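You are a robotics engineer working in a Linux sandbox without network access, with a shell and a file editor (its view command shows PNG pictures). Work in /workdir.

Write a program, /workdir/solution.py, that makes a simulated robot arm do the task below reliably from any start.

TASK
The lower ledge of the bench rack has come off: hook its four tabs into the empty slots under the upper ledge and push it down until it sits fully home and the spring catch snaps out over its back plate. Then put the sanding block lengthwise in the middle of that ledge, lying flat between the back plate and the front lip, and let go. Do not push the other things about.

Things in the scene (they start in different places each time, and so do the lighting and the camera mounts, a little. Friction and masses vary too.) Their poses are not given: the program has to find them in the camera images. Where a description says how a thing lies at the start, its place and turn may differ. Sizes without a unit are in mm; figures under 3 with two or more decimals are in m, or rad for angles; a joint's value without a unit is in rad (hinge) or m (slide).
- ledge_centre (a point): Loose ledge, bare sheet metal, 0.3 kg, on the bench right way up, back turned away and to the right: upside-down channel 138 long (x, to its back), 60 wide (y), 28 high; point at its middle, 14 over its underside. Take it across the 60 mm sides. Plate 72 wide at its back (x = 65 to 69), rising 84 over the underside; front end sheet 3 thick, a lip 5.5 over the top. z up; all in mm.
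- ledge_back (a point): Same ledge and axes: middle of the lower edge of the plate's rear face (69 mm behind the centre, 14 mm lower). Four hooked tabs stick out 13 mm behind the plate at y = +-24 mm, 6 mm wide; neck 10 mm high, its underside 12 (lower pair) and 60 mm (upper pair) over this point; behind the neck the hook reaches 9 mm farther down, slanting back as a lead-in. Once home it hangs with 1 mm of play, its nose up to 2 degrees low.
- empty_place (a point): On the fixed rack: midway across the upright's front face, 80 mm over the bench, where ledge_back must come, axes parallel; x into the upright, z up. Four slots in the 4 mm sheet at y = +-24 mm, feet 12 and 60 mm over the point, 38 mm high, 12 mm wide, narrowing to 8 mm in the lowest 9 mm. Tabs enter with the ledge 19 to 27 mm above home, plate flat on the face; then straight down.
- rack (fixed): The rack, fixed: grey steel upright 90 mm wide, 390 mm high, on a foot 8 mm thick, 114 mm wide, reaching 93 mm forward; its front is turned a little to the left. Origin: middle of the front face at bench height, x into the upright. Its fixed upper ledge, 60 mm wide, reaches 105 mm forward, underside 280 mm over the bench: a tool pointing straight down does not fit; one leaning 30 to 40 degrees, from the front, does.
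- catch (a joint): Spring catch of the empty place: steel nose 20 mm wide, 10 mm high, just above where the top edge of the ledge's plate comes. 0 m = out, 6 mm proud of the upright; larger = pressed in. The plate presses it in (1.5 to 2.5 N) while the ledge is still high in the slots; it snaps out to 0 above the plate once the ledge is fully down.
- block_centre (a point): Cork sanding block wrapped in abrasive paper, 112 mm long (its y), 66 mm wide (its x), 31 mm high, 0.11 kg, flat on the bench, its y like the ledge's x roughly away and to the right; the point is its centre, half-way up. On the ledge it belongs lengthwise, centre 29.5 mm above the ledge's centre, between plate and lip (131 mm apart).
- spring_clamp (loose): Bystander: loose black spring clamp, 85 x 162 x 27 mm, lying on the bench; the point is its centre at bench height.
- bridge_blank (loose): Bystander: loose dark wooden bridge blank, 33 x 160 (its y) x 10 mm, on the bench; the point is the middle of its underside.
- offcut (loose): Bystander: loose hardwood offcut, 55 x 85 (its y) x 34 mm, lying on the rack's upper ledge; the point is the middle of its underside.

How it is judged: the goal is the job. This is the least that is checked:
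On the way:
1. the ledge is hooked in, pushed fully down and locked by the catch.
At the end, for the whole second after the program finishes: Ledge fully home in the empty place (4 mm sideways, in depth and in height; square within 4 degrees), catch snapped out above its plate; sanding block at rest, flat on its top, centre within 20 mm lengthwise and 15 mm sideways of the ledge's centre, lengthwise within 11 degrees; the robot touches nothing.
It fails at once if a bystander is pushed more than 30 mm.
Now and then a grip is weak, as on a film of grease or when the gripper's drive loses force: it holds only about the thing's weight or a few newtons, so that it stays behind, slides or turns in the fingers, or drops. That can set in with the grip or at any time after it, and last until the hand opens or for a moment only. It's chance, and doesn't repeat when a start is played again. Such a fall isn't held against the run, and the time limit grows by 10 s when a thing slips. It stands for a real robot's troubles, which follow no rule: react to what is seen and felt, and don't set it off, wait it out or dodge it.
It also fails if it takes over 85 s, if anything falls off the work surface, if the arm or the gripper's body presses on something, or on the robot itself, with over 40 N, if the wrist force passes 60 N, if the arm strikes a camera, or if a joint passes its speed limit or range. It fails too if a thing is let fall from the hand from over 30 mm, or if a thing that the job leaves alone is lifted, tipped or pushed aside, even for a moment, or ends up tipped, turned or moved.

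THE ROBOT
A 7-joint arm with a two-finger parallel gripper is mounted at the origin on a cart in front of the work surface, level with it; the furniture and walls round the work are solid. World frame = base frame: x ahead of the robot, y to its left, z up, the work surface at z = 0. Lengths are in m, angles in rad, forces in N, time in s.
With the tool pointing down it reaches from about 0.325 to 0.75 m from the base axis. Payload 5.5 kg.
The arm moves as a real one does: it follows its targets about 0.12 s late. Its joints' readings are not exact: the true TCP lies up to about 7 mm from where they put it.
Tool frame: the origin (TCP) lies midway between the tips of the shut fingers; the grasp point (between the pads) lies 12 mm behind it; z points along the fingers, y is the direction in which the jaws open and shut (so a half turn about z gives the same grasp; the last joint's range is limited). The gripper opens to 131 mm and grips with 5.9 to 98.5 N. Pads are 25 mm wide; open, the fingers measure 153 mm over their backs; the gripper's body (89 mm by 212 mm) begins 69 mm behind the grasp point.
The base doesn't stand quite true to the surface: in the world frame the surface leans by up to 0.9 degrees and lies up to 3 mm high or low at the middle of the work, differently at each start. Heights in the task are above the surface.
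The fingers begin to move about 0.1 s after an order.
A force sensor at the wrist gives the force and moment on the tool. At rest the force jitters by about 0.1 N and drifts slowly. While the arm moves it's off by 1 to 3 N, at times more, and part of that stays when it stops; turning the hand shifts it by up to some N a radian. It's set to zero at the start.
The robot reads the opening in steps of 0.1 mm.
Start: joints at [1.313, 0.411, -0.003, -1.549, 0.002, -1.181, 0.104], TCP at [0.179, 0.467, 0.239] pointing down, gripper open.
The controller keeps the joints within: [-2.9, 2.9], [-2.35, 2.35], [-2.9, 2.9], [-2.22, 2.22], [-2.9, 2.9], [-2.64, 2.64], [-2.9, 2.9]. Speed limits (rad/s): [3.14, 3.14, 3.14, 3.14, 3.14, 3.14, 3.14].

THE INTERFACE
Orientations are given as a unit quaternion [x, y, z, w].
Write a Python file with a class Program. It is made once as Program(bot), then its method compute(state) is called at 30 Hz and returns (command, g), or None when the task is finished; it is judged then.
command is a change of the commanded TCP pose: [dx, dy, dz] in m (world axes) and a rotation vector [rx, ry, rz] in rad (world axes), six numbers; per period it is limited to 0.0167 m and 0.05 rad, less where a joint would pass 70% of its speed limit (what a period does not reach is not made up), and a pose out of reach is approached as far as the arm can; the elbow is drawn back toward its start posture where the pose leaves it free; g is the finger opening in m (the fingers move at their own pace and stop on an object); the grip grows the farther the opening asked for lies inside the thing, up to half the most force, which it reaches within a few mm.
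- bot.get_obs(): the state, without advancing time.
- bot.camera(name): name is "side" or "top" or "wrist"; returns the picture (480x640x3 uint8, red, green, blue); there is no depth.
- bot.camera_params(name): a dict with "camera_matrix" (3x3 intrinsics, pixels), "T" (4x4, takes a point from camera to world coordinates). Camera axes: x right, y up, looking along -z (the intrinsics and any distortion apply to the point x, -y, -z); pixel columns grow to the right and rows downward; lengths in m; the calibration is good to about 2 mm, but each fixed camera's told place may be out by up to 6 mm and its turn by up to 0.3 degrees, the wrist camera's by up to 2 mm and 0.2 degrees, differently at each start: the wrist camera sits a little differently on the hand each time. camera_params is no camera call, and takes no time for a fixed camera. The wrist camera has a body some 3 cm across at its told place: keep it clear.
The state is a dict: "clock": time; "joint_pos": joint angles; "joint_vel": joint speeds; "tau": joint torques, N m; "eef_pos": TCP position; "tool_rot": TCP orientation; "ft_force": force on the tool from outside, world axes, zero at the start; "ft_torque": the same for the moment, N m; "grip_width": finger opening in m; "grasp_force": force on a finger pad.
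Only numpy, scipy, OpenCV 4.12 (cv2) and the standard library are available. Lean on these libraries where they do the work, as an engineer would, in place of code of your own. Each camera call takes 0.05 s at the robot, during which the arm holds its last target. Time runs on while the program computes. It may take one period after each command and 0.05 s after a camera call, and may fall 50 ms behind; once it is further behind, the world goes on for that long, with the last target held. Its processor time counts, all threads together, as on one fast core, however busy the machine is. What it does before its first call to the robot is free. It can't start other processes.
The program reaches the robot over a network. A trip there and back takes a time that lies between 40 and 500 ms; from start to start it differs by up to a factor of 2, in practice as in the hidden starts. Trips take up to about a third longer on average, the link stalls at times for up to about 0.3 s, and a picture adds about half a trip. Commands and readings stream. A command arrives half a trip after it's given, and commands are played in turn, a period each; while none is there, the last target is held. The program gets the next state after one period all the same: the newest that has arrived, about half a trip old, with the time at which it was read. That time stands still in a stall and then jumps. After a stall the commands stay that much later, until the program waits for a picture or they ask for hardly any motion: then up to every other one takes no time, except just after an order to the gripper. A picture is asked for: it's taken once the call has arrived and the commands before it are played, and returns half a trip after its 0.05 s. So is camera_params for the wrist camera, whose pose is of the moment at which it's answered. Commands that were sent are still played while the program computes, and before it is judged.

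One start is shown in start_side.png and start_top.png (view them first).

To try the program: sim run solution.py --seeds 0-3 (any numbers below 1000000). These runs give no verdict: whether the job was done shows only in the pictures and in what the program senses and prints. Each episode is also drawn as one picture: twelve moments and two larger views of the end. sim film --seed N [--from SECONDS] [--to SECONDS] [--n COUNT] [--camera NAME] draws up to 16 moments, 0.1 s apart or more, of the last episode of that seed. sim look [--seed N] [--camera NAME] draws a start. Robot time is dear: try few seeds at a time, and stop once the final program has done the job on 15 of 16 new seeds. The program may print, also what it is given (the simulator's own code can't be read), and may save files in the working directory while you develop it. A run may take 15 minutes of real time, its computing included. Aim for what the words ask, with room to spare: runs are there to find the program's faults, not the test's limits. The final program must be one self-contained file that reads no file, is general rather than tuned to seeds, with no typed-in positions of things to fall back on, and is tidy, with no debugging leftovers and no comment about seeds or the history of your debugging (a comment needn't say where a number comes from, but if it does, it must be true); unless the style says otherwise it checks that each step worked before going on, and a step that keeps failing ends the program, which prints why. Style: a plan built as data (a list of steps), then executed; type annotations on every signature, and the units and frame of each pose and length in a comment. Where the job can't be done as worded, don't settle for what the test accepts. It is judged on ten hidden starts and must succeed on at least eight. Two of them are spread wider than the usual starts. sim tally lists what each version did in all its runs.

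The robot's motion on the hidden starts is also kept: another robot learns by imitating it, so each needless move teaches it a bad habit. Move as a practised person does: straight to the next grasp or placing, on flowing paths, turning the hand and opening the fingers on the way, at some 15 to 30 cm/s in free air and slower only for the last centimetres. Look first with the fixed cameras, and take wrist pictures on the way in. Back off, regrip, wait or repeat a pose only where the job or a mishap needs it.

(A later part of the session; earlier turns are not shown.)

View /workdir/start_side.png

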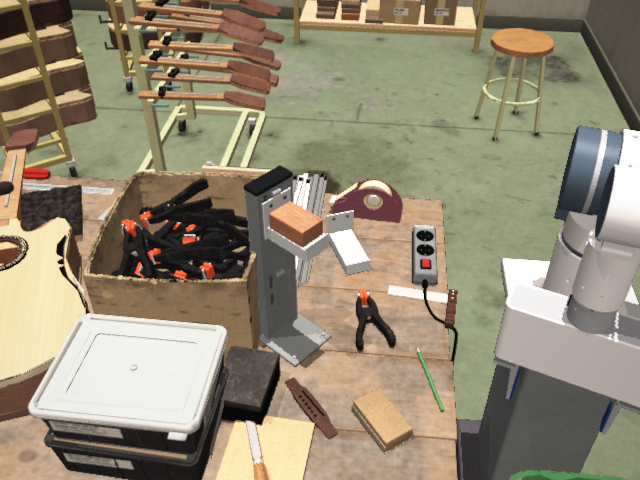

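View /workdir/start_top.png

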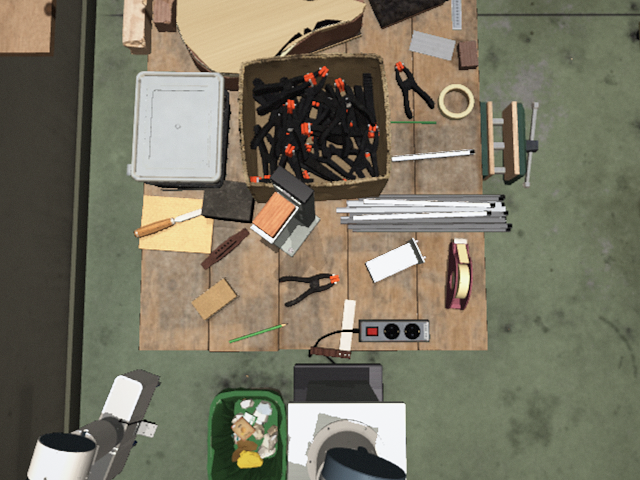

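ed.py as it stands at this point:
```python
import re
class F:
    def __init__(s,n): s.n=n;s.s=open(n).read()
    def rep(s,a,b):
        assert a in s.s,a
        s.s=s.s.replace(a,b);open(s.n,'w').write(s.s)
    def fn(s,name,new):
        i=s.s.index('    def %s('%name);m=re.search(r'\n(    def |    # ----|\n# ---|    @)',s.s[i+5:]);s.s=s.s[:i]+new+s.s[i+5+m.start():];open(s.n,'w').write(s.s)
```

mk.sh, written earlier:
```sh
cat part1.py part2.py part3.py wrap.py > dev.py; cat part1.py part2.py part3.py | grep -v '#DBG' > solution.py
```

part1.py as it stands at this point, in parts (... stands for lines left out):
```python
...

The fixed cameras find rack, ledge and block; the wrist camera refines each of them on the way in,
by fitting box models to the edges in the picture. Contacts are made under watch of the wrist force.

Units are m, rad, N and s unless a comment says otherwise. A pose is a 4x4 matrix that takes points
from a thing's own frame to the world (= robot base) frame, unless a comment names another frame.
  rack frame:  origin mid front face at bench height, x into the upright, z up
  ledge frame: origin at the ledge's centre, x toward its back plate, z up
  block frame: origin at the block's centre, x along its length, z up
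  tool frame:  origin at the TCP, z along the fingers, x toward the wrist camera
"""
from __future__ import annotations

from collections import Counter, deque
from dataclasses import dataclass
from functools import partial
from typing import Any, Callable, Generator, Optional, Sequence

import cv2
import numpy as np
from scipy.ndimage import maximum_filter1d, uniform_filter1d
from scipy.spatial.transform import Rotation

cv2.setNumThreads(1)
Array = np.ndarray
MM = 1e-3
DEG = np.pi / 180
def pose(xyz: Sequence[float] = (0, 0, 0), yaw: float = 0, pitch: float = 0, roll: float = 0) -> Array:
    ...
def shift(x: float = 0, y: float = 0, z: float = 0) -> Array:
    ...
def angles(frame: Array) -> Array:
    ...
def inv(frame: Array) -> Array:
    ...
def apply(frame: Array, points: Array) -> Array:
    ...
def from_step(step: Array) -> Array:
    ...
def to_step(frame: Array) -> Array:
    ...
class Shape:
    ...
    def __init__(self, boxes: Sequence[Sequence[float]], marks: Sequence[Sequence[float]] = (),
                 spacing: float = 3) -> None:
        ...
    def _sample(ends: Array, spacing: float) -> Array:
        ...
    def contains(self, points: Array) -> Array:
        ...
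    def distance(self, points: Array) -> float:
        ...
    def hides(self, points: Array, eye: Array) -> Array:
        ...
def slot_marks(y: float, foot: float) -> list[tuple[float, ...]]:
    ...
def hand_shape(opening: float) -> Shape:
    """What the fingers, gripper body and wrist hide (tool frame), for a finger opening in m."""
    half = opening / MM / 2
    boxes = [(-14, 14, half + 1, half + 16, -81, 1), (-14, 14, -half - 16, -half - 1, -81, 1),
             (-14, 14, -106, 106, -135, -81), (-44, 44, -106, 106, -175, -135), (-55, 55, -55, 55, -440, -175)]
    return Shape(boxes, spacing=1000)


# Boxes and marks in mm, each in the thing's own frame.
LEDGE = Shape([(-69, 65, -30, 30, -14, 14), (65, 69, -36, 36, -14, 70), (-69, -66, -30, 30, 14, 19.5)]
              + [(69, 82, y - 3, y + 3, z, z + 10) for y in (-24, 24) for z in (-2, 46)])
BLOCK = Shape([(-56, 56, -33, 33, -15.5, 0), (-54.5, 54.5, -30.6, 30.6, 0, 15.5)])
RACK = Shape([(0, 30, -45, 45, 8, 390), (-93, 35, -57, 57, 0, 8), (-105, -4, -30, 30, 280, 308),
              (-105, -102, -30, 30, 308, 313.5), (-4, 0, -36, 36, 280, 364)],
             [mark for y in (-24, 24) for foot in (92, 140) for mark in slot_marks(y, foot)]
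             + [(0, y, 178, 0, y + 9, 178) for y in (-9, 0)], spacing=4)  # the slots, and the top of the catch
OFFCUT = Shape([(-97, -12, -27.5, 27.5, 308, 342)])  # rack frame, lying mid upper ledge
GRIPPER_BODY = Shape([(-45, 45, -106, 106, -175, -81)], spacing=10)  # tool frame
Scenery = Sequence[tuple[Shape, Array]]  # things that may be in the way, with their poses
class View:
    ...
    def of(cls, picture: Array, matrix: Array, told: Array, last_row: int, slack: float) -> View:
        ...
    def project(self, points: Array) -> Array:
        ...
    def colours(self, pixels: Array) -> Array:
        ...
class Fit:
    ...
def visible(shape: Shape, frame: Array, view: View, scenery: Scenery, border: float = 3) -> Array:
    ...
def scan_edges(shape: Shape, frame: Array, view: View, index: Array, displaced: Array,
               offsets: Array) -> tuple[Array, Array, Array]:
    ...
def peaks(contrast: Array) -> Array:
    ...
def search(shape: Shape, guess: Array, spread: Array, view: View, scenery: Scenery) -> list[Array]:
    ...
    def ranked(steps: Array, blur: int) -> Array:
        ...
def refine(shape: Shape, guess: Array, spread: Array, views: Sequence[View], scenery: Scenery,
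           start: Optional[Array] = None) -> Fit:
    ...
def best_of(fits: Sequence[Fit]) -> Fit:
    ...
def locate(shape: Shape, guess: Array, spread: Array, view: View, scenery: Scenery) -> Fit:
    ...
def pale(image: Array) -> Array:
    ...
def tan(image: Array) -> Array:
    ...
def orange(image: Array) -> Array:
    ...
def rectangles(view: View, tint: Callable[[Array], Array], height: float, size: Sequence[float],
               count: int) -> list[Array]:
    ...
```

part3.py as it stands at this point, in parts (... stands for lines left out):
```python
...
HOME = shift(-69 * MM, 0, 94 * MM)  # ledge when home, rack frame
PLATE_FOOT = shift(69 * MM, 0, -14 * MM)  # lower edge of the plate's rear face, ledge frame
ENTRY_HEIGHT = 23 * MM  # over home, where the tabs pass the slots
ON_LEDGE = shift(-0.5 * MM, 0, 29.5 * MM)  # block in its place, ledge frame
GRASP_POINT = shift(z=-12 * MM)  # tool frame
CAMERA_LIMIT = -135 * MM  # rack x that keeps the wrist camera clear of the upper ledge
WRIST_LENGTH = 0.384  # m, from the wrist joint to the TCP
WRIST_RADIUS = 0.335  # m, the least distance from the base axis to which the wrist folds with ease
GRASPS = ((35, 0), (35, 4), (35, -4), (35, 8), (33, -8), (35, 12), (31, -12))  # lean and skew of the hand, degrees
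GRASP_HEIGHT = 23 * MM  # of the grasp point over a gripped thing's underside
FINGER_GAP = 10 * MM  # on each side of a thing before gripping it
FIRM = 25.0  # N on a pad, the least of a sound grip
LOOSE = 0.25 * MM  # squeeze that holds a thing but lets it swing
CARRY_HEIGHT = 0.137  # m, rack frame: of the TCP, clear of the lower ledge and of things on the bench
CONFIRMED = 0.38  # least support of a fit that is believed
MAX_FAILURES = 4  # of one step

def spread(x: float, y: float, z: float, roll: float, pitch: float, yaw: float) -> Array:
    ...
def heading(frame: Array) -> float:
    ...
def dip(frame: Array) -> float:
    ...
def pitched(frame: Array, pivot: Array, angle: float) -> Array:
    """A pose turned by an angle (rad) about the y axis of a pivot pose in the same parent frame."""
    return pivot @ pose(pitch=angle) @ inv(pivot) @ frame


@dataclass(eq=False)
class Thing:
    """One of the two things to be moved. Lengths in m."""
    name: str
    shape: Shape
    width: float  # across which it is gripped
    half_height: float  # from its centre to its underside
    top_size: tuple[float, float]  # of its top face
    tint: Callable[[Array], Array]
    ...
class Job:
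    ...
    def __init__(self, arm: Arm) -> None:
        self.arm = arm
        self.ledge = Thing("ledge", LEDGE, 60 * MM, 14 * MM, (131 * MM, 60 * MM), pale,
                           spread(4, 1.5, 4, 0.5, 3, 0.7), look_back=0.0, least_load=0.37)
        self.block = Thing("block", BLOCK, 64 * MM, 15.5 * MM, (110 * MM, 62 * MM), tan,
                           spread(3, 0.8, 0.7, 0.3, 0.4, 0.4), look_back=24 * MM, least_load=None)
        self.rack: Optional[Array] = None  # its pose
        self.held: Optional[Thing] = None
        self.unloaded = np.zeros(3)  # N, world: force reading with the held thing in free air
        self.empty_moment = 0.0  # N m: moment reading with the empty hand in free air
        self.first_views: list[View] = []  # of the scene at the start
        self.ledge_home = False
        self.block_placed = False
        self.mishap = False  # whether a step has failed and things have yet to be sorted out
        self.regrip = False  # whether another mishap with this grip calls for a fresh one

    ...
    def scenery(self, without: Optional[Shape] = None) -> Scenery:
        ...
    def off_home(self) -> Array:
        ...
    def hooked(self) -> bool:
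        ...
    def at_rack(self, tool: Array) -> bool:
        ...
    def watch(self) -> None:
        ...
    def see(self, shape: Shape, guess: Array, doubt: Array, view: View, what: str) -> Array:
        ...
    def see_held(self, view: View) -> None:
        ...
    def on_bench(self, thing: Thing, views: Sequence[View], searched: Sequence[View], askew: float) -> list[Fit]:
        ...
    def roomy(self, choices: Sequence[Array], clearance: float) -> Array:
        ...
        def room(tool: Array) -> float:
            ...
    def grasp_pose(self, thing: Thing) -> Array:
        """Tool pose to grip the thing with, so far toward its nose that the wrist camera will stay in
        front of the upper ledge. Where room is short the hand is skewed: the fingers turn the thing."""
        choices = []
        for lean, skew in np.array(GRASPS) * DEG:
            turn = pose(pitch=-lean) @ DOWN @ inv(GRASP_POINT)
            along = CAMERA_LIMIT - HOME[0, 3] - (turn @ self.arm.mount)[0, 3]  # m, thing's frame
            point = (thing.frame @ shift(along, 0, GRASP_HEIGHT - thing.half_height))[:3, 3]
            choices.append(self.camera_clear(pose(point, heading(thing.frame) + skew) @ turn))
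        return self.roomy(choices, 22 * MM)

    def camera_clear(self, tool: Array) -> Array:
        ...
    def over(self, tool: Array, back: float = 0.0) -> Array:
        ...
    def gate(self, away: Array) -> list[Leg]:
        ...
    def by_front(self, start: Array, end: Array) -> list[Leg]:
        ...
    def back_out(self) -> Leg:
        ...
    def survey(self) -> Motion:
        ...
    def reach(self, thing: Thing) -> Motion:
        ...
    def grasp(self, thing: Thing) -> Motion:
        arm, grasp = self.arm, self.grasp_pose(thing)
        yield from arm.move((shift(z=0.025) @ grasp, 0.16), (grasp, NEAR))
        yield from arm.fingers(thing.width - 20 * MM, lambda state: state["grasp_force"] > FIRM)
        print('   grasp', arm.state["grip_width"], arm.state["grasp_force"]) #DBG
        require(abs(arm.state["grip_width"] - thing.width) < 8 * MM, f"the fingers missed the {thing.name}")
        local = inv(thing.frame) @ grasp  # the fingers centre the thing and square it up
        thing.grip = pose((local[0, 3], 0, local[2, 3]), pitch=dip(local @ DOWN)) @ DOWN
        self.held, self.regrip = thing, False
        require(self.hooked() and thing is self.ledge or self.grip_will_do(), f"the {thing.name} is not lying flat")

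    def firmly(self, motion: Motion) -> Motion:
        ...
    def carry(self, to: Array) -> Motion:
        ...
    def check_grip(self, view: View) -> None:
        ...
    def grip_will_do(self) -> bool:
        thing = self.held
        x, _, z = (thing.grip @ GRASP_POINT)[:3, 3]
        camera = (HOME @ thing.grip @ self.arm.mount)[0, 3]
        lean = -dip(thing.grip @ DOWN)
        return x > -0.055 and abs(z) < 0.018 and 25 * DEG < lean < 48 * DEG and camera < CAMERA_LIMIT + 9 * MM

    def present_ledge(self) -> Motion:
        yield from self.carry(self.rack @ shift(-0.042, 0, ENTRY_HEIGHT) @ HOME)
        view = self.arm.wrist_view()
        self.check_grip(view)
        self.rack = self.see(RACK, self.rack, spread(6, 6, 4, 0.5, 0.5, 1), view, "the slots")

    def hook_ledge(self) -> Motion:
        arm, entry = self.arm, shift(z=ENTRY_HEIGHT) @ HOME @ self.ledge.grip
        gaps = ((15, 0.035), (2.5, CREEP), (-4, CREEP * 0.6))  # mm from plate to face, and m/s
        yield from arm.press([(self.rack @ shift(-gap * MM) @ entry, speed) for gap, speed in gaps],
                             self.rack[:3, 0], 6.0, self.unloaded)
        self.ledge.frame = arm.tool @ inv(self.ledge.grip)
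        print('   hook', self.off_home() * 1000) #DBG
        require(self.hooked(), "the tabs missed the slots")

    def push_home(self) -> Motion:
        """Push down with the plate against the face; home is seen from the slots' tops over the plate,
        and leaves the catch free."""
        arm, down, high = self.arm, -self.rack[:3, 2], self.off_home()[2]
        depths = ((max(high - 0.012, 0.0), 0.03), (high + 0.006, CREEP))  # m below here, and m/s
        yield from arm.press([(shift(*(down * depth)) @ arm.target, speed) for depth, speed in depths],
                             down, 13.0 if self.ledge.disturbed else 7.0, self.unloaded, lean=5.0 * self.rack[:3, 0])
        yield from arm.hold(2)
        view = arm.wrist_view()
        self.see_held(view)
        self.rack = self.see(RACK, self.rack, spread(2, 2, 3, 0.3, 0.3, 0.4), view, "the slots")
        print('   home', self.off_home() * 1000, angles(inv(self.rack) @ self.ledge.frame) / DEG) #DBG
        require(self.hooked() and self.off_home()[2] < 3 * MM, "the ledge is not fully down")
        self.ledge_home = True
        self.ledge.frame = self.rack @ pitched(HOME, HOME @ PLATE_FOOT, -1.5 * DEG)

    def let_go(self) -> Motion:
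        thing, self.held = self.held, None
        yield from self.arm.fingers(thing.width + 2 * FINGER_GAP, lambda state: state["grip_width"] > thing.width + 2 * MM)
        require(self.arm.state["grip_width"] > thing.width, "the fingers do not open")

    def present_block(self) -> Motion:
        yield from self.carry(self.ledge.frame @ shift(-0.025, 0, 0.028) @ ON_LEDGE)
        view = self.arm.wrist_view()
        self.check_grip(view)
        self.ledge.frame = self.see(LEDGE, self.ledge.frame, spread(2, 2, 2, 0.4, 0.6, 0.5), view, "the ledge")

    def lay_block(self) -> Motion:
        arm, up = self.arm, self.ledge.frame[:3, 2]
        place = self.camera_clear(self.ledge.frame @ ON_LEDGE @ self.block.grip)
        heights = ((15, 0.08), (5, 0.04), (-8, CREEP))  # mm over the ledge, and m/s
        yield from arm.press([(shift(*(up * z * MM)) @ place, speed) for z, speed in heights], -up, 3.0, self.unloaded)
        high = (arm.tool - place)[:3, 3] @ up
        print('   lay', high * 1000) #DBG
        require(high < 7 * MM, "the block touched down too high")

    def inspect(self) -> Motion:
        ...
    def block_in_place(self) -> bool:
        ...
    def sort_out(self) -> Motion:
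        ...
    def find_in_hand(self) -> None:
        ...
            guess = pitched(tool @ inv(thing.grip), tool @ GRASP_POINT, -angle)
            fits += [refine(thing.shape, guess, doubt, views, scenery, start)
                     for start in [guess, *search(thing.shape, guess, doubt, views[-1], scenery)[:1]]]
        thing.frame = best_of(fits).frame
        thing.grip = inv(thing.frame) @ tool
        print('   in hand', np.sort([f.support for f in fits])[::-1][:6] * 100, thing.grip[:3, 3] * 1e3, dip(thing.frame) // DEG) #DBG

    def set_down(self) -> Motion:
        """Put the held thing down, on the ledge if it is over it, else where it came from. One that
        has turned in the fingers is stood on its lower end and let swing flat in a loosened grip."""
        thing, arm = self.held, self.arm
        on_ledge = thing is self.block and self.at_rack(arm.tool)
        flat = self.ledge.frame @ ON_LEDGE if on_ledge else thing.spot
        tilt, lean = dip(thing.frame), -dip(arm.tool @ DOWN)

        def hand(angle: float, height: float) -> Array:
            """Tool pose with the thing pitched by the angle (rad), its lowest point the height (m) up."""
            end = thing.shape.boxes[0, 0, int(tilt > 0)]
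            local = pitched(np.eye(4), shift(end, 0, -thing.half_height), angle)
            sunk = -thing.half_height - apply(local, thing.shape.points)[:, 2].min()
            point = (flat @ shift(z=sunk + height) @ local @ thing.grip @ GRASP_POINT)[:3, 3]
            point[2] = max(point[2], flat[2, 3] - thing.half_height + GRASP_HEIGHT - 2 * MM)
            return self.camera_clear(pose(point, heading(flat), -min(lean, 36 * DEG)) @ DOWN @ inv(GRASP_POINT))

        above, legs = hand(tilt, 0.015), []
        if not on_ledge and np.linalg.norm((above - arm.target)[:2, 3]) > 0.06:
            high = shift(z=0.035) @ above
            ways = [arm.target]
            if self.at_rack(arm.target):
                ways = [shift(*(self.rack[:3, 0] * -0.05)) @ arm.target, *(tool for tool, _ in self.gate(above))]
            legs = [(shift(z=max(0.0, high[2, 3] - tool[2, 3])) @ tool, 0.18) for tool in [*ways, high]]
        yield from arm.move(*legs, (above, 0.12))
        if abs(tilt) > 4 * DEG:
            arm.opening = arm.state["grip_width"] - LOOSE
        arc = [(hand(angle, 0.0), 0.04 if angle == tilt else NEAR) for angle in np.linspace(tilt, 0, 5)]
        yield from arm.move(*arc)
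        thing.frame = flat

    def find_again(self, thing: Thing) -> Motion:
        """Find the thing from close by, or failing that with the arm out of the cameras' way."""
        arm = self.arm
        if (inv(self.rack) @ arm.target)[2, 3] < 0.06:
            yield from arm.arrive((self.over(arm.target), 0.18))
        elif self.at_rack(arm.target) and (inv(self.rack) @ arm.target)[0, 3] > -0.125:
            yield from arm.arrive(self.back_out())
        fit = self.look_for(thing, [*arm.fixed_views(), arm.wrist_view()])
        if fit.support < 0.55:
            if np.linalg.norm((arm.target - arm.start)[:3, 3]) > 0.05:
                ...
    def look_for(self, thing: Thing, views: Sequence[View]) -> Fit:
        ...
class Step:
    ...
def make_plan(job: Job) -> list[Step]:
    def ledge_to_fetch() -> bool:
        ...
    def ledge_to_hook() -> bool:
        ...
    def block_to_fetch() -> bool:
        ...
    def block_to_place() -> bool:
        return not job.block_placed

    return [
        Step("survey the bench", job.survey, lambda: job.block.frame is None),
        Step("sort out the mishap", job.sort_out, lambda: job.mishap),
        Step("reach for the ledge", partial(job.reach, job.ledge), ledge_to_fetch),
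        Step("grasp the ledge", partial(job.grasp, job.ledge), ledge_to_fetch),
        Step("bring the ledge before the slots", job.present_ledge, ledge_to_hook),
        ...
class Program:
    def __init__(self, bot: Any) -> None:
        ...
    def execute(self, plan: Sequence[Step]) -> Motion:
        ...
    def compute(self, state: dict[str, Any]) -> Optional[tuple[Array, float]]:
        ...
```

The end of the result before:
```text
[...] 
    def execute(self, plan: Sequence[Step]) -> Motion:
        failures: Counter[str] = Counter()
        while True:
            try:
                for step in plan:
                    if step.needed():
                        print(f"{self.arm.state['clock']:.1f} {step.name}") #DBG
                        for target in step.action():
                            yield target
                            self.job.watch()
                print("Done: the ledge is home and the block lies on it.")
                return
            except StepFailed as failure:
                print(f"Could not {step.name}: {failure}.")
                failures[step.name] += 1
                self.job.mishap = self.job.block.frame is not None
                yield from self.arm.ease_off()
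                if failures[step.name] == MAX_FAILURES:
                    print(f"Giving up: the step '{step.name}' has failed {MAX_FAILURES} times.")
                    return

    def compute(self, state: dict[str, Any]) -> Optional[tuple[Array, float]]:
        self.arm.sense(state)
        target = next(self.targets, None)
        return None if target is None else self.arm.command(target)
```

```bash
cd /workdir && cat ev.py show.py tr.py fake.py; ls -la d | head -60; sim tally
```

```text
from show import *
import glob,time
np.set_printoptions(precision=1,linewidth=200,suppress=True)
rng=np.random.default_rng(0)
for f in sorted(glob.glob('d/r*.pkl')):
    o=load(f[3:-4]);W=[p for p in o['pics'] if p['cam']=='wrist'];print(f);last=None
    for k,p in enumerate(W):
        E=tp(p['st']);v=wv(o,p);w=p['st']['grip_width'];H=[(hand_shape(w),E)]
        if p['rack'] is None: continue
        x,y,z=(inv(p['rack'])@E)[:3,3]
        if abs(w-.06)<.001 and abs(y)<.02 and x>-.16:
            L=locate(LEDGE,E@inv(p['l'][1]),spread(4,1.5,4,.5,3,.7),v,H+[(RACK,p['rack'])])
            if L.support<.5: continue
            t=time.process_time();ref=o['st'][-1][3]
            R=[locate(RACK,ref@from_step(rng.normal(size=6)*spread(4,4,3,.4,.4,.5)*(1 if x<-.12 else .4)),spread(6,6,4,.5,.5,1) if x<-.12 else spread(2,2,3,.3,.3,.4),v,H+[(LEDGE,L.frame)]) for _ in range(6)]
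            off=np.array([(inv(r.frame)@L.frame@PLATE_FOOT-HOME@PLATE_FOOT)[:3,3]*1e3 for r in R]);last=R[0].frame
            print('  rack',(inv(ref)@R[0].frame)[:3,3]*1e3,'off',np.median(off,0),'ptp',np.ptp(off,axis=0),'sup %.2f'%min(r.support for r in R),'%.0fms'%((time.process_time()-t)/6*1e3))
        elif .083<w<.087 and z<.1 and last is not None:
            b=locate(BLOCK,p['b'][0],spread(8,8,3,.6,.6,2),v,H);print('  block over plane %.1f'%((inv(last)@b.frame)[2,3]*1e3-15.5),'ledge over plane %.1f'%((inv(last)@W[1]['l'][0])[2,3]*1e3-14),'%.2f'%b.support,'tilt',angles(last)[1:]/DEG)
import pickle,sys,numpy as np,cv2
import solution as S
from solution import *
from tr import tp
from dbg import draw
def load(n): return pickle.load(open('d/r%s.pkl'%n,'rb'))
def wv(o,p): return View.of(p['im'],o['lenses']['wrist']['camera_matrix'],tp(p['st'])@o['mount'],334,.01)
def pr(F): return np.r_[F[:3,3]*1000,angles(F)/DEG]
import pickle,sys,numpy as np
from solution import *
np.set_printoptions(precision=1,suppress=True,linewidth=200)
def tp(st):
    E=shift(*st['eef_pos']);E[:3,:3]=Rotation.from_quat(st['tool_rot']).as_matrix();return E
if __name__=='__main__':
  o=pickle.load(open('d/r%s.pkl'%sys.argv[1],'rb'));a,b,n=float(sys.argv[2]),float(sys.argv[3]),int(sys.argv[4])
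  for i,(st,F,g,r,u) in enumerate(o['st']):
    if a<=st['clock']<=b and i%n==0:
        P=lambda F:(inv(r)@F@shift(0,0,0))[:3,3]*1000
        print('%.2f'%st['clock'],P(F),P(tp(st)),'F',r[:3,:3].T@(st['ft_force']-u),'M',np.round(r[:3,:3].T@st['ft_torque']*100),'w %.1f f %.1f'%(st['grip_width']*1000,st['grasp_force']))
"""kinematic stand-in: clearances of the planned paths"""
import sys,pickle,numpy as np,kin,collections
import solution as S
from solution import *
o=pickle.load(open('d/r37720.pkl','rb'))
def surf(boxes,sp=8):
    P=[]
    for b in np.reshape(boxes,(-1,3,2)):
        g=np.stack(np.meshgrid(*[np.linspace(l,h,max(2,int((h-l)/sp)+1)) for l,h in b],indexing='ij'),-1).reshape(-1,3)
        P.append(g[((g==b[:,0])|(g==b[:,1])).any(1)])
    return np.vstack(P)*MM
def dist(P,shape,F):
    p=apply(inv(F),P)[:,None];return np.linalg.norm(np.maximum(np.maximum(shape.boxes[...,0]-p,p-shape.boxes[...,1]),0),axis=2).min()*1000
BODY=surf([(-44.5,44.5,-106,106,-175,-81),(-45,45,-45,45,-330,-175)],14);FING=surf([(-12.5,12.5,30,54,-81,0),(-12.5,12.5,-54,-30,-81,0)])
LP=surf(LEDGE.boxes/MM,10);BP=surf(BLOCK.boxes/MM,10)
class Bot:
    def __init__(s): s.T=kin.fk(kin.Q0)[0];s.w=.131;s.t=0
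    def camera_params(s,n): return {'camera_matrix':np.eye(3),'T':s.T@o['mount']}
    def get_obs(s): return dict(clock=s.t,eef_pos=s.T[:3,3],tool_rot=Rotation.from_matrix(s.T[:3,:3]).as_quat(),grip_width=s.w,grasp_force=49,ft_force=np.zeros(3),ft_torque=np.zeros(3))
def run(rack,l,b):
    bot=Bot();P=Program(bot);j=P.job;a=P.arm;j.rack=rack;j.ledge.least_load=None;j.ledge.frame=j.ledge.spot=l;j.block.frame=j.block.spot=b
    a.wrist_view=lambda:None;j.see=lambda sh,g,*k:g
    def press(legs,d,*k,**kw):
        L=list(legs);over=.006 if len(L)==2 else .004 if abs(d[2])<.5 else .008;L[-1]=(shift(*(-d*over))@L[-1][0],L[-1][1]);yield from path(a.target,L,.3);yield from a.hold(6)
    a.press=press;out={};q=kin.Q0;lag=six=None;t=0
    def rec(k,v): out[k]=min(out.get(k,1e9),v)
    for st in make_plan(j):
        if not st.needed(): continue
        for F in st.action():
            a.command(F);bot.t+=1/30;t+=1;bot.T=bot.T@from_step(to_step(inv(bot.T)@F)*.4);bot.w=max(a.opening,(j.block if j.ledge_home else j.ledge).width+.003*(a.opening>.07)) if a.opening<.07 else a.opening;a.sense(bot.get_obs())
            T=bot.T;q0=q;q=kin.step(q,F,.01);n=st.name
            rec('-qd',-np.abs(q-q0).max()*30);rec('-ikerr '+n,-np.linalg.norm(kin.fk(q)[0][:3,3]-F[:3,3])*1000)
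            if t%2: continue
            cam=(T@o['mount'])[None,:3,3]
            rec('cam '+n,min(dist(cam,RACK,rack),dist(cam,OFFCUT,rack)));rec('body-rack '+n,dist(apply(T,BODY),RACK,rack))
            if 'reach for the block'==n or (j.ledge_home and 'ledge' not in n[-6:] and 'grasp' in n) or 'bring the block' in n:
                rec('body-ledge '+n,dist(apply(T,BODY),LEDGE,rack@HOME))
                if (inv(rack)@T)[0,3]<-.125: rec('fing-ledge '+n,dist(apply(T,FING),LEDGE,rack@HOME))
            if 'bring the ledge' in n: rec('ledge-rack',dist(apply(T@inv(j.ledge.grip),LP),RACK,rack))
            if 'bring the block' in n: rec('block-ledge',dist(apply(T@inv(j.block.grip),BP),LEDGE,rack@HOME));rec('block-rack',dist(apply(T@inv(j.block.grip),BP),RACK,rack))
            if 'reach for the ledge'==n: rec('fing-plate',dist(apply(T,FING),LEDGE,l))
    out['-time']=-bot.t;return out
rng=np.random.default_rng(int(sys.argv[1]));worst={};U=rng.uniform;allv=collections.defaultdict(list)
for k in range(int(sys.argv[2])):
    rack=pose((U(.625,.675),U(.115,.175),0),U(-43,-18)*DEG)
    A=(U(.475,.56),U(-.18,-.045),U(-76,-38));B=(U(.38,.51),U(.265,.43),U(-76,-38))
    if k%2:A,B=B,A
    l=pose((*A[:2],.014),A[2]*DEG);b=pose((*B[:2],.0155),B[2]*DEG)
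    if min(dist(apply(l,LP),RACK,rack),dist(apply(b,BP),RACK,rack))<15: continue
    for key,v in run(rack,l,b).items():
        allv[key].append(v)
        if v<worst.get(key,(1e9,))[0]: worst[key]=(v,np.round([*rack[:2,3],heading(rack)/DEG,*A,*B],2).tolist())
for k in sorted(worst):
    if worst[k][0]<45 and not('ikerr' in k and worst[k][0]>-.5): print('%-48s %6.1f p10 %6.1f'%(k,worst[k][0],np.percentile(allv[k],10)),worst[k][1])
total 165588
drwxr-xr-x 2 agent agent     4096 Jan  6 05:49 .
drwxr-xr-x 4 agent agent     4096 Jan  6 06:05 ..
-rw-r--r-- 1 agent agent 11428802 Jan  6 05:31 e1799213474212.pkl
-rw-r--r-- 1 agent agent  2766610 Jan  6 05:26 p1799213175413_870.pkl
-rw-r--r-- 1 agent agent  2766610 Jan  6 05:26 p1799213175474_869.pkl
-rw-r--r-- 1 agent agent  2766610 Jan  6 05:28 p1799213327530_1206.pkl
-rw-r--r-- 1 agent agent  2766610 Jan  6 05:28 p1799213327635_1204.pkl
-rw-r--r-- 1 agent agent  2766610 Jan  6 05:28 p1799213328044_1207.pkl
-rw-r--r-- 1 agent agent  2766610 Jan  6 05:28 p1799213328193_1203.pkl
-rw-r--r-- 1 agent agent  2766610 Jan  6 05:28 p1799213332857_1235.pkl
-rw-r--r-- 1 agent agent  2766610 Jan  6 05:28 p1799213333328_1241.pkl
-rw-r--r-- 1 agent agent  2766610 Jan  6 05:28 p1799213333379_1237.pkl
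-rw-r--r-- 1 agent agent  2766610 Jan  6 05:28 p1799213333787_1244.pkl
-rw-r--r-- 1 agent agent  2766610 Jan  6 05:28 p1799213337534_1267.pkl
-rw-r--r-- 1 agent agent  2766610 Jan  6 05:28 p1799213337774_1270.pkl
-rw-r--r-- 1 agent agent 17201961 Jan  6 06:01 r10476.pkl
-rw-r--r-- 1 agent agent 11574566 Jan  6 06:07 r22039.pkl
-rw-r--r-- 1 agent agent 14296379 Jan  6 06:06 r23556.pkl
-rw-r--r-- 1 agent agent  7795953 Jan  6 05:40 r37720.pkl
-rw-r--r-- 1 agent agent 14399016 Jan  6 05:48 r4617.pkl
-rw-r--r-- 1 agent agent 25851807 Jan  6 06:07 r49010.pkl
-rw-r--r-- 1 agent agent  7805509 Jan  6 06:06 r63060.pkl
-rw-r--r-- 1 agent agent  7801618 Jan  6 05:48 r68632.pkl
-rw-r--r-- 1 agent agent 18152389 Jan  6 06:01 r85548.pkl
version 1, probe.py: 2 runs, on seeds 0-1; peak wrist force 0 N, highest fall 0 mm, largest shift of a thing to be left alone 0 mm
version 2, probe.py: 10 runs, on seeds 2-11; peak wrist force 1 N, highest fall 0 mm, largest shift of a thing to be left alone 0 mm
version 3, ex.py: 1 runs, on seeds 1; peak wrist force 19 N, highest fall 0 mm, largest shift of a thing to be left alone 0 mm
version 4, dev.py: 2 runs, on seeds 1-2; peak wrist force 64 N, highest fall 1 mm, largest shift of a thing to be left alone 0 mm
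version 5, dev.py: 8 runs, on seeds 3-10; peak wrist force 41 N, highest fall 1 mm, largest shift of a thing to be left alone 0 mm
version 6, devi.py: 4 runs, on seeds 4-5,8-9; peak wrist force 64 N, highest fall 22 mm, largest shift of a thing to be left alone 189 mm
version 7, devi.py: 4 runs, on seeds 6-8,10; peak wrist force 49 N, highest fall 1 mm, largest shift of a thing to be left alone 0 mm
The program as it stands hasn't run.
```

```bash
cd /workdir && python - <<'E'
from ed import F
f=F('part1.py');f.rep("Shape([(-56, 56, -33, 33, -15.5, 0), (-54.5, 54.5, -30.6, 30.6, 0, 15.5)])","Shape([(-55, 55, -31, 31, -15.5, 15.5)])")
E
sh mk.sh; cat > ev2.py <<'E'
from show import *
import glob
np.set_printoptions(precision=1,linewidth=200,suppress=True)
for f in sorted(glob.glob('d/r*.pkl')):
    o=load(f[3:-4]);P=o['pics'];W=[p for p in P if p['cam']=='wrist']
    fv=[View.of(p['im'],o['lenses'][p['cam']]['camera_matrix'],o['lenses'][p['cam']]['T'],476,2.) for p in P[:2]]
    R=o['st'][-1][3]
    l0=W[0]['l'][0];l1=W[1]['l'][0];b0=W[0]['b'][0];r0=W[0]['rack']
    bf=refine(BLOCK,b0,spread(10,10,3,.6,.6,10),fv,[(RACK,r0)])
    z=lambda F,h:(inv(R)@F)[2,3]*1e3-h
    print(f,'rack z fixed-final %.1f'%z(r0,0),'ledge fixed %.1f wrist %.1f'%(z(l0,14),z(l1,14)),'block fixed %.1f (%.2f)'%(z(bf.frame,15.5),bf.support),end=' ')
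    for p in W:
        E=tp(p['st']);w=p['st']['grip_width'];x,y,zz=(inv(p['rack'])@E)[:3,3]
        if .083<w<.087 and zz<.1 and np.linalg.norm((p['b'][0]-b0)[:3,3])<.03:
            g=p['b'][0].copy();g[2,3]=bf.frame[2,3];v=wv(o,p)
            for s in (3,.7,.2):
                b=locate(BLOCK,g,spread(8,8,s,.6,.6,2),v,[(hand_shape(w),E)]);print('| %.1f (%.2f) x %.1f'%(z(b.frame,15.5),b.support,(inv(g)@b.frame)[0,3]*1e3),end=' ')
            break
    print()
E
OMP_NUM_THREADS=1 python ev2.py
```

```text
d/r10476.pkl rack z fixed-final -0.6 ledge fixed -3.6 wrist -2.7 block fixed 1.3 (0.72) | -4.4 (0.71) x -6.6 | 1.0 (0.47) x -9.1 | 1.0 (0.47) x -9.1 
d/r22039.pkl rack z fixed-final 0.8 ledge fixed -5.2 wrist -0.7 block fixed -7.1 (0.76) | -8.1 (0.72) x -7.7 | -7.5 (0.71) x -7.8 | -7.3 (0.70) x -7.8 
d/r23556.pkl rack z fixed-final -1.1 ledge fixed -2.1 wrist -2.3 block fixed -4.2 (0.74) | -8.8 (0.74) x -9.0 | -4.1 (0.57) x -11.4 | -4.2 (0.56) x -11.4 
d/r37720.pkl rack z fixed-final 0.9 ledge fixed 0.7 wrist 2.8 block fixed 0.5 (0.75) | -4.1 (0.66) x -2.9 | 0.8 (0.60) x -5.6 | 0.6 (0.48) x -5.6 
d/r4617.pkl rack z fixed-final 2.5 ledge fixed 3.9 wrist -0.2 block fixed -0.3 (0.66) | -0.6 (0.74) x -4.8 | -0.3 (0.73) x -5.0 | -0.2 (0.73) x -5.0 
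d/r49010.pkl rack z fixed-final 3.6 ledge fixed 0.5 wrist -2.4 block fixed 2.7 (0.68) | -3.2 (0.67) x 2.2 | 2.7 (0.48) x 1.4 | 2.8 (0.48) x 1.4 
d/r63060.pkl rack z fixed-final 2.6 ledge fixed -1.7 wrist -2.0 block fixed -4.0 (0.72) | -3.1 (0.77) x 2.3 | -3.7 (0.76) x 2.5 | -4.0 (0.74) x 2.5 
d/r68632.pkl rack z fixed-final 0.2 ledge fixed -3.5 wrist -3.3 block fixed 0.2 (0.67) | -2.1 (0.75) x 8.3 | -0.1 (0.65) x 7.2 | 0.1 (0.63) x 7.1 
d/r85548.pkl rack z fixed-final 1.5 ledge fixed 0.5 wrist 0.1 block fixed 0.4 (0.74) | -5.1 (0.52) x -5.8 | 0.2 (0.56) x -8.3 | 0.4 (0.55) x -8.4
```

```bash
cd /workdir && python - <<'E'
from show import *
np.set_printoptions(precision=1,linewidth=200,suppress=True)
o=load('49010')
for i,(st,F,g,r,u) in enumerate(o['st']):
    if np.linalg.norm(st['ft_force'])>14 and i%3==0: print('%.2f'%st['clock'],F[:3,3]*1e3,st['eef_pos']*1e3,st['ft_force'],'g %.1f w %.1f f %.1f'%(g*1e3,st['grip_width']*1e3,st['grasp_force']))
for p in o['pics']: print(p['cam'],'%.1f'%p['st']['clock'],None if p['l'][0] is None else pr(p['l'][0]))
E
```

```text
9.60 [ 534.7 -182.6   98.1] [ 533.5 -185.6  131.4] [ 0.8  1.2 16.5] g 40.0 w 60.1 f 49.0
9.80 [ 534.7 -182.6   96.1] [ 538.  -188.1  115.4] [-2.  -0.9 19.3] g 59.9 w 60.2 f 49.0
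9.90 [ 534.7 -182.6   95.8] [ 539.1 -188.   109.9] [-0.7 -0.3 14.8] g 59.9 w 60.2 f 49.0
10.31 [ 534.3 -182.1   83.4] [ 539.2 -187.6  104.7] [-1.8 -0.3 17.2] g 59.9 w 60.2 f 49.0
10.40 [ 532.9 -180.    79.2] [ 539.2 -187.6  101.8] [-1.9  0.1 15.4] g 59.9 w 60.2 f 49.0
11.71 [ 509.5 -144.3   17.3] [ 511.4 -147.1   24.1] [-2.1  5.8 18.1] g 59.9 w 60.0 f 49.0
11.81 [ 509.5 -144.3   17.3] [ 512.  -147.7   23.1] [-4.6  7.9 39.4] g 80.0 w 60.0 f 18.6
11.90 [ 511.7 -147.3   25.6] [ 512.2 -147.9   22.8] [-6.2  9.  46.9] g 80.0 w 60.0 f 22.0
12.00 [ 511.7 -147.3   25.6] [ 512.3 -148.    22.7] [-5.1  7.8 47. ] g 80.0 w 60.0 f 22.4
12.10 [ 511.7 -147.3   25.6] [ 515.3 -145.9   22.4] [ 7.7  7.2 33.6] g 80.0 w 72.5 f 24.1
12.20 [ 511.7 -147.3   25.6] [ 513.3 -146.5   22.6] [ 1.6  7.  26.4] g 80.0 w 79.0 f 17.6
12.30 [ 511.7 -147.3   26.3] [ 512.8 -146.7   22.7] [ 1.7  7.3 25. ] g 80.0 w 79.8 f 16.6
12.40 [ 511.7 -147.3   30.8] [ 512.7 -146.8   22.7] [ 2.4  7.2 24.6] g 80.0 w 79.9 f 16.3
12.51 [ 511.7 -147.3   42.2] [ 512.7 -146.8   22.7] [ 3.1  7.1 23.8] g 80.0 w 79.9 f 15.9
12.60 [ 511.7 -147.3   58.5] [ 512.1 -146.9   22.9] [ 5.1  3.  14.5] g 80.0 w 79.9 f 13.1
28.27 [ 568.5 -236.3   99.1] [ 585.2 -245.4  110.3] [-4.7 19.4 32.8] g 59.5 w 60.0 f 24.6
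28.38 [ 583.2 -243.6  111.4] [ 584.  -244.6  108.7] [-10.   16.8  47.8] g 59.5 w 60.2 f 30.2
28.48 [ 584.5 -244.3  112.5] [ 580.8 -239.5  105.1] [-3.6 13.7 30.1] g 59.5 w 60.2 f 30.2
28.57 [ 584.5 -244.3  112.5] [ 578.2 -233.8  101.9] [-6.2 14.6 19.7] g 59.5 w 60.2 f 27.1
31.17 [ 563.6 -228.1   95.6] [ 577.8 -237.9  109. ] [ 8.7 10.3  4.9] g 59.7 w 60.1 f 17.4
31.77 [ 542.9 -195.9   79.9] [ 554.9 -211.7   95.8] [ 0.8  2.3 15.9] g 59.7 w 60.2 f 20.1
31.86 [ 539.7 -190.9   76.2] [ 552.6 -207.6   94.6] [-1.3  4.  26.6] g 59.7 w 60.2 f 18.8
31.96 [ 536.6 -186.1   72.2] [ 549.6 -202.4   91.2] [-0.9  6.4 21.8] g 59.7 w 60.1 f 13.1
44.36 [587.6 162.5 110.5] [587.7 162.3 111.3] [-12.1   8.4  -3.4] g 40.0 w 59.9 f 49.1
46.35 [587.3 162.3  87.3] [587.4 162.3  87. ] [-15.8   8.3  13.8] g 40.0 w 59.9 f 49.1
46.80 [587.4 162.3  86.7] [587.4 162.2  86.7] [-18.1   8.4  16.7] g 80.0 w 59.9 f 49.1
46.89 [587.4 162.3  86.7] [587.4 162.2  86.7] [-18.1   8.4  16.8] g 80.0 w 59.9 f 49.1
top 0.3 None
side 0.6 None
wrist 4.7 [ 525.8 -164.4   16.4  -57.6   -0.4   -0.2]
top 7.6 [ 523.4 -167.5   13.5  -57.6   -0.7   -0.6]
side 7.8 [ 523.4 -167.5   13.5  -57.6   -0.7   -0.6]
wrist 8.1 [ 523.4 -167.5   13.5  -57.6   -0.7   -0.6]
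top 13.6 [ 523.4 -167.5   13.5  -57.6   -0.7   -0.6]
side 13.8 [ 523.4 -167.5   13.5  -57.6   -0.7   -0.6]
wrist 14.1 [ 523.4 -167.5   13.5  -57.6   -0.7   -0.6]
top 18.6 [ 523.4 -167.5   13.5  -57.6   -0.7   -0.6]
side 18.8 [ 523.4 -167.5   13.5  -57.6   -0.7   -0.6]
wrist 22.8 [ 487.1 -130.3   82.  -153.9   89.6  -93.8]
top 24.9 [ 487.7 -127.4   81.9  139.9   87.7 -160.4]
side 25.1 [ 487.7 -127.4   81.9  139.9   87.7 -160.4]
wrist 25.4 [ 487.7 -127.4   81.9  139.9   87.7 -160.4]
top 29.0 [ 486.6 -127.4   82.4  117.6   88.2  177.4]
side 29.2 [ 486.6 -127.4   82.4  117.6   88.2  177.4]
wrist 29.5 [ 486.6 -127.4   82.4  117.6   88.2  177.4]
top 34.9 [ 523.4 -167.5   13.5  -57.6   -0.7   -0.6]
side 35.2 [ 523.4 -167.5   13.5  -57.6   -0.7   -0.6]
wrist 35.4 [ 523.4 -167.5   13.5  -57.6   -0.7   -0.6]
wrist 37.0 [ 518.3 -161.2   12.8  -57.9   -0.5   -0.8]
wrist 41.6 [ 517.9 -161.5   12.8  -58.    -0.6   -1.1]
wrist 46.6 [605.9 147.7 112.8 -35.9   0.5  -0.6]
wrist 49.0 [605.3 148.   90.4 -35.8  -1.2  -0.8]
wrist 52.8 [605.3 148.   90.4 -35.8  -1.2  -0.8]
wrist 56.2 [604.3 146.   88.1 -35.9  -1.1  -0.8]
```

```bash
cd /workdir && python - <<'E'
from ed import F
f=F('part3.py')
f.rep("GRASP_HEIGHT = 23 * MM  # of the grasp point over a gripped thing's underside\n","")
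f.rep("""    half_height: float  # from its centre to its underside
""","""    half_height: float  # from its centre to its underside
    grasp_height: float  # of the grasp point over its underside
""")
f.rep("""60 * MM, 14 * MM, (131""","""60 * MM, 14 * MM, 23 * MM, (131""")
f.rep("""64 * MM, 15.5 * MM, (110""","""64 * MM, 15.5 * MM, 27 * MM, (110""")
f.rep("spread(3, 0.8, 0.7, 0.3, 0.4, 0.4)","spread(3, 0.8, 3, 0.3, 0.6, 0.4)")
f.rep("shift(along, 0, GRASP_HEIGHT - thing.half_height)","shift(along, 0, thing.grasp_height - thing.half_height)")
f.rep("local = inv(thing.frame) @ grasp  #","local = inv(thing.frame) @ arm.tool  #")
f.rep("and abs(z) < 0.018 and","and abs(z) < thing.half_height + 4 * MM and")
f.fn('hook_ledge','''    def hook_ledge(self) -> Motion:
        arm, entry = self.arm, shift(z=ENTRY_HEIGHT) @ HOME @ self.ledge.grip
        gaps = ((15, 0.035), (2.5, CREEP), (-4, CREEP * 0.6))  # mm from plate to face, and m/s
        legs = [(self.rack @ shift(-gap * MM) @ entry, speed) for gap, speed in gaps]
        yield from self.firmly(arm.press(legs, self.rack[:3, 0], 6.0, self.unloaded))
        self.ledge.frame = arm.tool @ inv(self.ledge.grip)
        print('   hook', self.off_home() * 1000) #DBG
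        require(self.hooked(), "the tabs missed the slots")
''')
f.fn('push_home','''    def push_home(self) -> Motion:
        """Push down with the plate flat against the face. How far down it is shows from the slots' tops
        over the plate; fully down, it leaves the catch free."""
        arm, ledge, down, high = self.arm, self.ledge, -self.rack[:3, 2], self.off_home()[2]
        level = arm.target
        if ledge.disturbed:  # turn it level about the plate's edge that touches the face
            tilt = dip(inv(self.rack) @ ledge.frame)
            level = pitched(level, ledge.frame @ (PLATE_TOP if tilt > 0 else PLATE_FOOT), -tilt)
        depths = ((max(high - 0.012, 0.0), 0.03), (high + 0.006, CREEP))  # m below here, and m/s
        legs = [(shift(*(down * depth)) @ level, speed) for depth, speed in depths]
        yield from arm.press(legs, down, 13.0 if ledge.disturbed else 7.0, self.unloaded, lean=5.0 * self.rack[:3, 0])
        yield from arm.hold(2)
        view = arm.wrist_view()
        self.see_held(view)
        self.rack = self.see(RACK, self.rack, spread(2, 2, 3, 0.3, 0.3, 0.4), view, "the slots")
        print('   home', self.off_home() * 1000, angles(inv(self.rack) @ self.ledge.frame) / DEG) #DBG
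        (x, _, z), tilt = self.off_home(), dip(inv(self.rack) @ ledge.frame)
        require(self.hooked() and z < 3 * MM, "the ledge is not fully down")
        require(x > -3.5 * MM and -5 * DEG < tilt < 2.5 * DEG, "the ledge is wedged in the slots")
        self.ledge_home = True
        ledge.frame = self.rack @ pitched(HOME, HOME @ PLATE_FOOT, -1.5 * DEG)
''')
f.rep("""ledge frame
ENTRY_HEIGHT""","""ledge frame
PLATE_TOP = shift(69 * MM, 0, 70 * MM)  # its upper edge, ledge frame
ENTRY_HEIGHT""")
f.fn('set_down','''    def set_down(self) -> Motion:
        """Put the held thing down, on the ledge if it is over it, else where it came from. One that
        has turned in the fingers is stood on its lower end and let swing flat in a loosened grip."""
        thing, arm, points = self.held, self.arm, self.held.shape.points
        on_ledge = thing is self.block and self.at_rack(arm.tool)
        tilt, lean = dip(thing.frame), min(-dip(arm.tool @ DOWN), 36 * DEG)
        end = shift(thing.shape.boxes[0, 0, int(tilt > 0)], 0, -thing.half_height)  # its lower end, own frame
        overhang = apply(pitched(np.eye(4), end, tilt), points)[:, 0].max() - points[:, 0].max()  # m
        flat = self.ledge.frame @ ON_LEDGE if on_ledge else thing.spot
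        flat = flat @ shift(-max(0.0, overhang - (0.005 if on_ledge else 0.03)))

        def rise(frame: Array) -> float:
            """How high (m) the thing's lowest point is, at a pose in the frame of the thing lying flat."""
            return apply(frame, points)[:, 2].min() + thing.half_height

        def hand(angle: float, height: float) -> Array:
            """Tool pose with the thing pitched by the angle (rad), its lowest point the height (m) up."""
            local = pitched(np.eye(4), end, angle)
            point = (shift(z=height - rise(local)) @ local @ thing.grip @ GRASP_POINT)[:3, 3]
            point[2] = max(point[2], thing.grasp_height - thing.half_height)
            return self.camera_clear(flat @ pose(point, pitch=-lean) @ DOWN @ inv(GRASP_POINT))

        above, legs = hand(tilt, np.clip(rise(inv(flat) @ thing.frame), 0.0, 0.015)), []
        if not on_ledge and np.linalg.norm((above - arm.target)[:2, 3]) > 0.06:
            ways = [arm.target]
            if self.at_rack(arm.target):
                ways = [shift(*(self.rack[:3, 0] * -0.05)) @ arm.target, *(tool for tool, _ in self.gate(above))]
            high = hand(tilt, 0.05)
            legs = [(shift(z=max(0.0, high[2, 3] - tool[2, 3])) @ tool, 0.18) for tool in [*ways, high]]
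        yield from arm.move(*legs, (above, 0.12))
        arm.opening = arm.state["grip_width"] - LOOSE
        arc = [(hand(angle, 0.0), 0.04 if angle in (tilt, 0) else NEAR) for angle in np.linspace(tilt, 0, 5)]
        yield from takewhile(lambda _: np.linalg.norm(arm.force) < 25, arm.move(*arc))
        yield from arm.ease_off()
        thing.frame = flat
''')
g=F('part1.py');g.rep("from functools import partial\n","from functools import partial\nfrom itertools import takewhile\n")
f.rep("(-8, CREEP))  # mm over","(-10, CREEP))  # mm over")
E
sh mk.sh; OMP_NUM_THREADS=1 python fake.py 1 30
```

```text
-qd                                                -1.6 p10   -1.3 [0.66, 0.15, -20.06, 0.44, 0.3, -70.96, 0.53, -0.11, -73.07]
-time                                             -19.9 p10  -19.8 [0.64, 0.16, -37.71, 0.4, 0.33, -63.96, 0.55, -0.17, -44.63]
block-ledge                                         9.1 p10   11.5 [0.65, 0.17, -39.4, 0.56, -0.14, -59.91, 0.49, 0.33, -55.12]
block-rack                                         41.0 p10   41.0 [0.64, 0.16, -37.71, 0.4, 0.33, -63.96, 0.55, -0.17, -44.63]
body-ledge reach for the block                     37.9 p10   37.9 [0.66, 0.14, -37.77, 0.55, -0.18, -64.47, 0.51, 0.31, -43.74]
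body-rack bring the block over the ledge           20.9 p10   26.8 [0.67, 0.13, -42.46, 0.51, 0.39, -63.16, 0.55, -0.17, -72.47]
body-rack bring the ledge before the slots         19.7 p10   25.6 [0.63, 0.12, -21.62, 0.55, -0.06, -58.07, 0.42, 0.27, -51.46]
body-rack grasp the ledge                          27.1 p10   61.5 [0.63, 0.12, -21.62, 0.55, -0.06, -58.07, 0.42, 0.27, -51.46]
body-rack hook the tabs in                         38.4 p10   38.4 [0.63, 0.12, -21.62, 0.55, -0.06, -58.07, 0.42, 0.27, -51.46]
body-rack lay the block down                       33.5 p10   33.5 [0.64, 0.16, -37.71, 0.4, 0.33, -63.96, 0.55, -0.17, -44.63]
body-rack let go of the block                      41.2 p10   41.2 [0.65, 0.16, -35.62, 0.54, -0.11, -70.34, 0.51, 0.33, -64.78]
body-rack push the ledge home                      38.4 p10   38.4 [0.63, 0.12, -21.62, 0.55, -0.06, -58.07, 0.42, 0.27, -51.46]
body-rack reach for the block                      21.7 p10   28.0 [0.67, 0.13, -42.46, 0.51, 0.39, -63.16, 0.55, -0.17, -72.47]
body-rack reach for the ledge                      22.0 p10   47.4 [0.63, 0.12, -21.62, 0.55, -0.06, -58.07, 0.42, 0.27, -51.46]
body-rack withdraw and inspect                     40.6 p10   40.6 [0.65, 0.16, -35.62, 0.54, -0.11, -70.34, 0.51, 0.33, -64.78]
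cam hook the tabs in                               30.0 p10   30.0 [0.66, 0.15, -32.22, 0.42, 0.35, -68.54, 0.55, -0.09, -45.21]
cam lay the block down                             36.6 p10   36.6 [0.66, 0.13, -33.09, 0.48, -0.14, -59.99, 0.39, 0.37, -61.54]
cam let go of the block                            36.6 p10   36.6 [0.63, 0.13, -26.13, 0.52, -0.16, -39.82, 0.4, 0.35, -70.53]
cam let go of the ledge                            30.0 p10   30.0 [0.64, 0.15, -33.48, 0.44, 0.43, -65.15, 0.51, -0.11, -75.36]
cam push the ledge home                            30.0 p10   30.0 [0.64, 0.15, -33.48, 0.44, 0.43, -65.15, 0.51, -0.11, -75.36]
cam reach for the block                            30.0 p10   30.0 [0.66, 0.15, -20.06, 0.44, 0.3, -70.96, 0.53, -0.11, -73.07]
cam withdraw and inspect                           36.6 p10   36.6 [0.66, 0.13, -33.09, 0.48, -0.14, -59.99, 0.39, 0.37, -61.54]
fing-ledge bring the block over the ledge          29.4 p10   29.4 [0.66, 0.14, -37.77, 0.55, -0.18, -64.47, 0.51, 0.31, -43.74]
fing-ledge reach for the block                      8.5 p10   14.9 [0.67, 0.14, -28.26, 0.48, -0.09, -41.07, 0.49, 0.41, -50.91]
fing-plate                                         44.7 p10   47.2 [0.67, 0.14, -28.26, 0.48, -0.09, -41.07, 0.49, 0.41, -50.91]
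ledge-rack                                         20.5 p10   29.0 [0.66, 0.17, -35.95, 0.51, 0.29, -57.68, 0.49, -0.09, -45.41]
```

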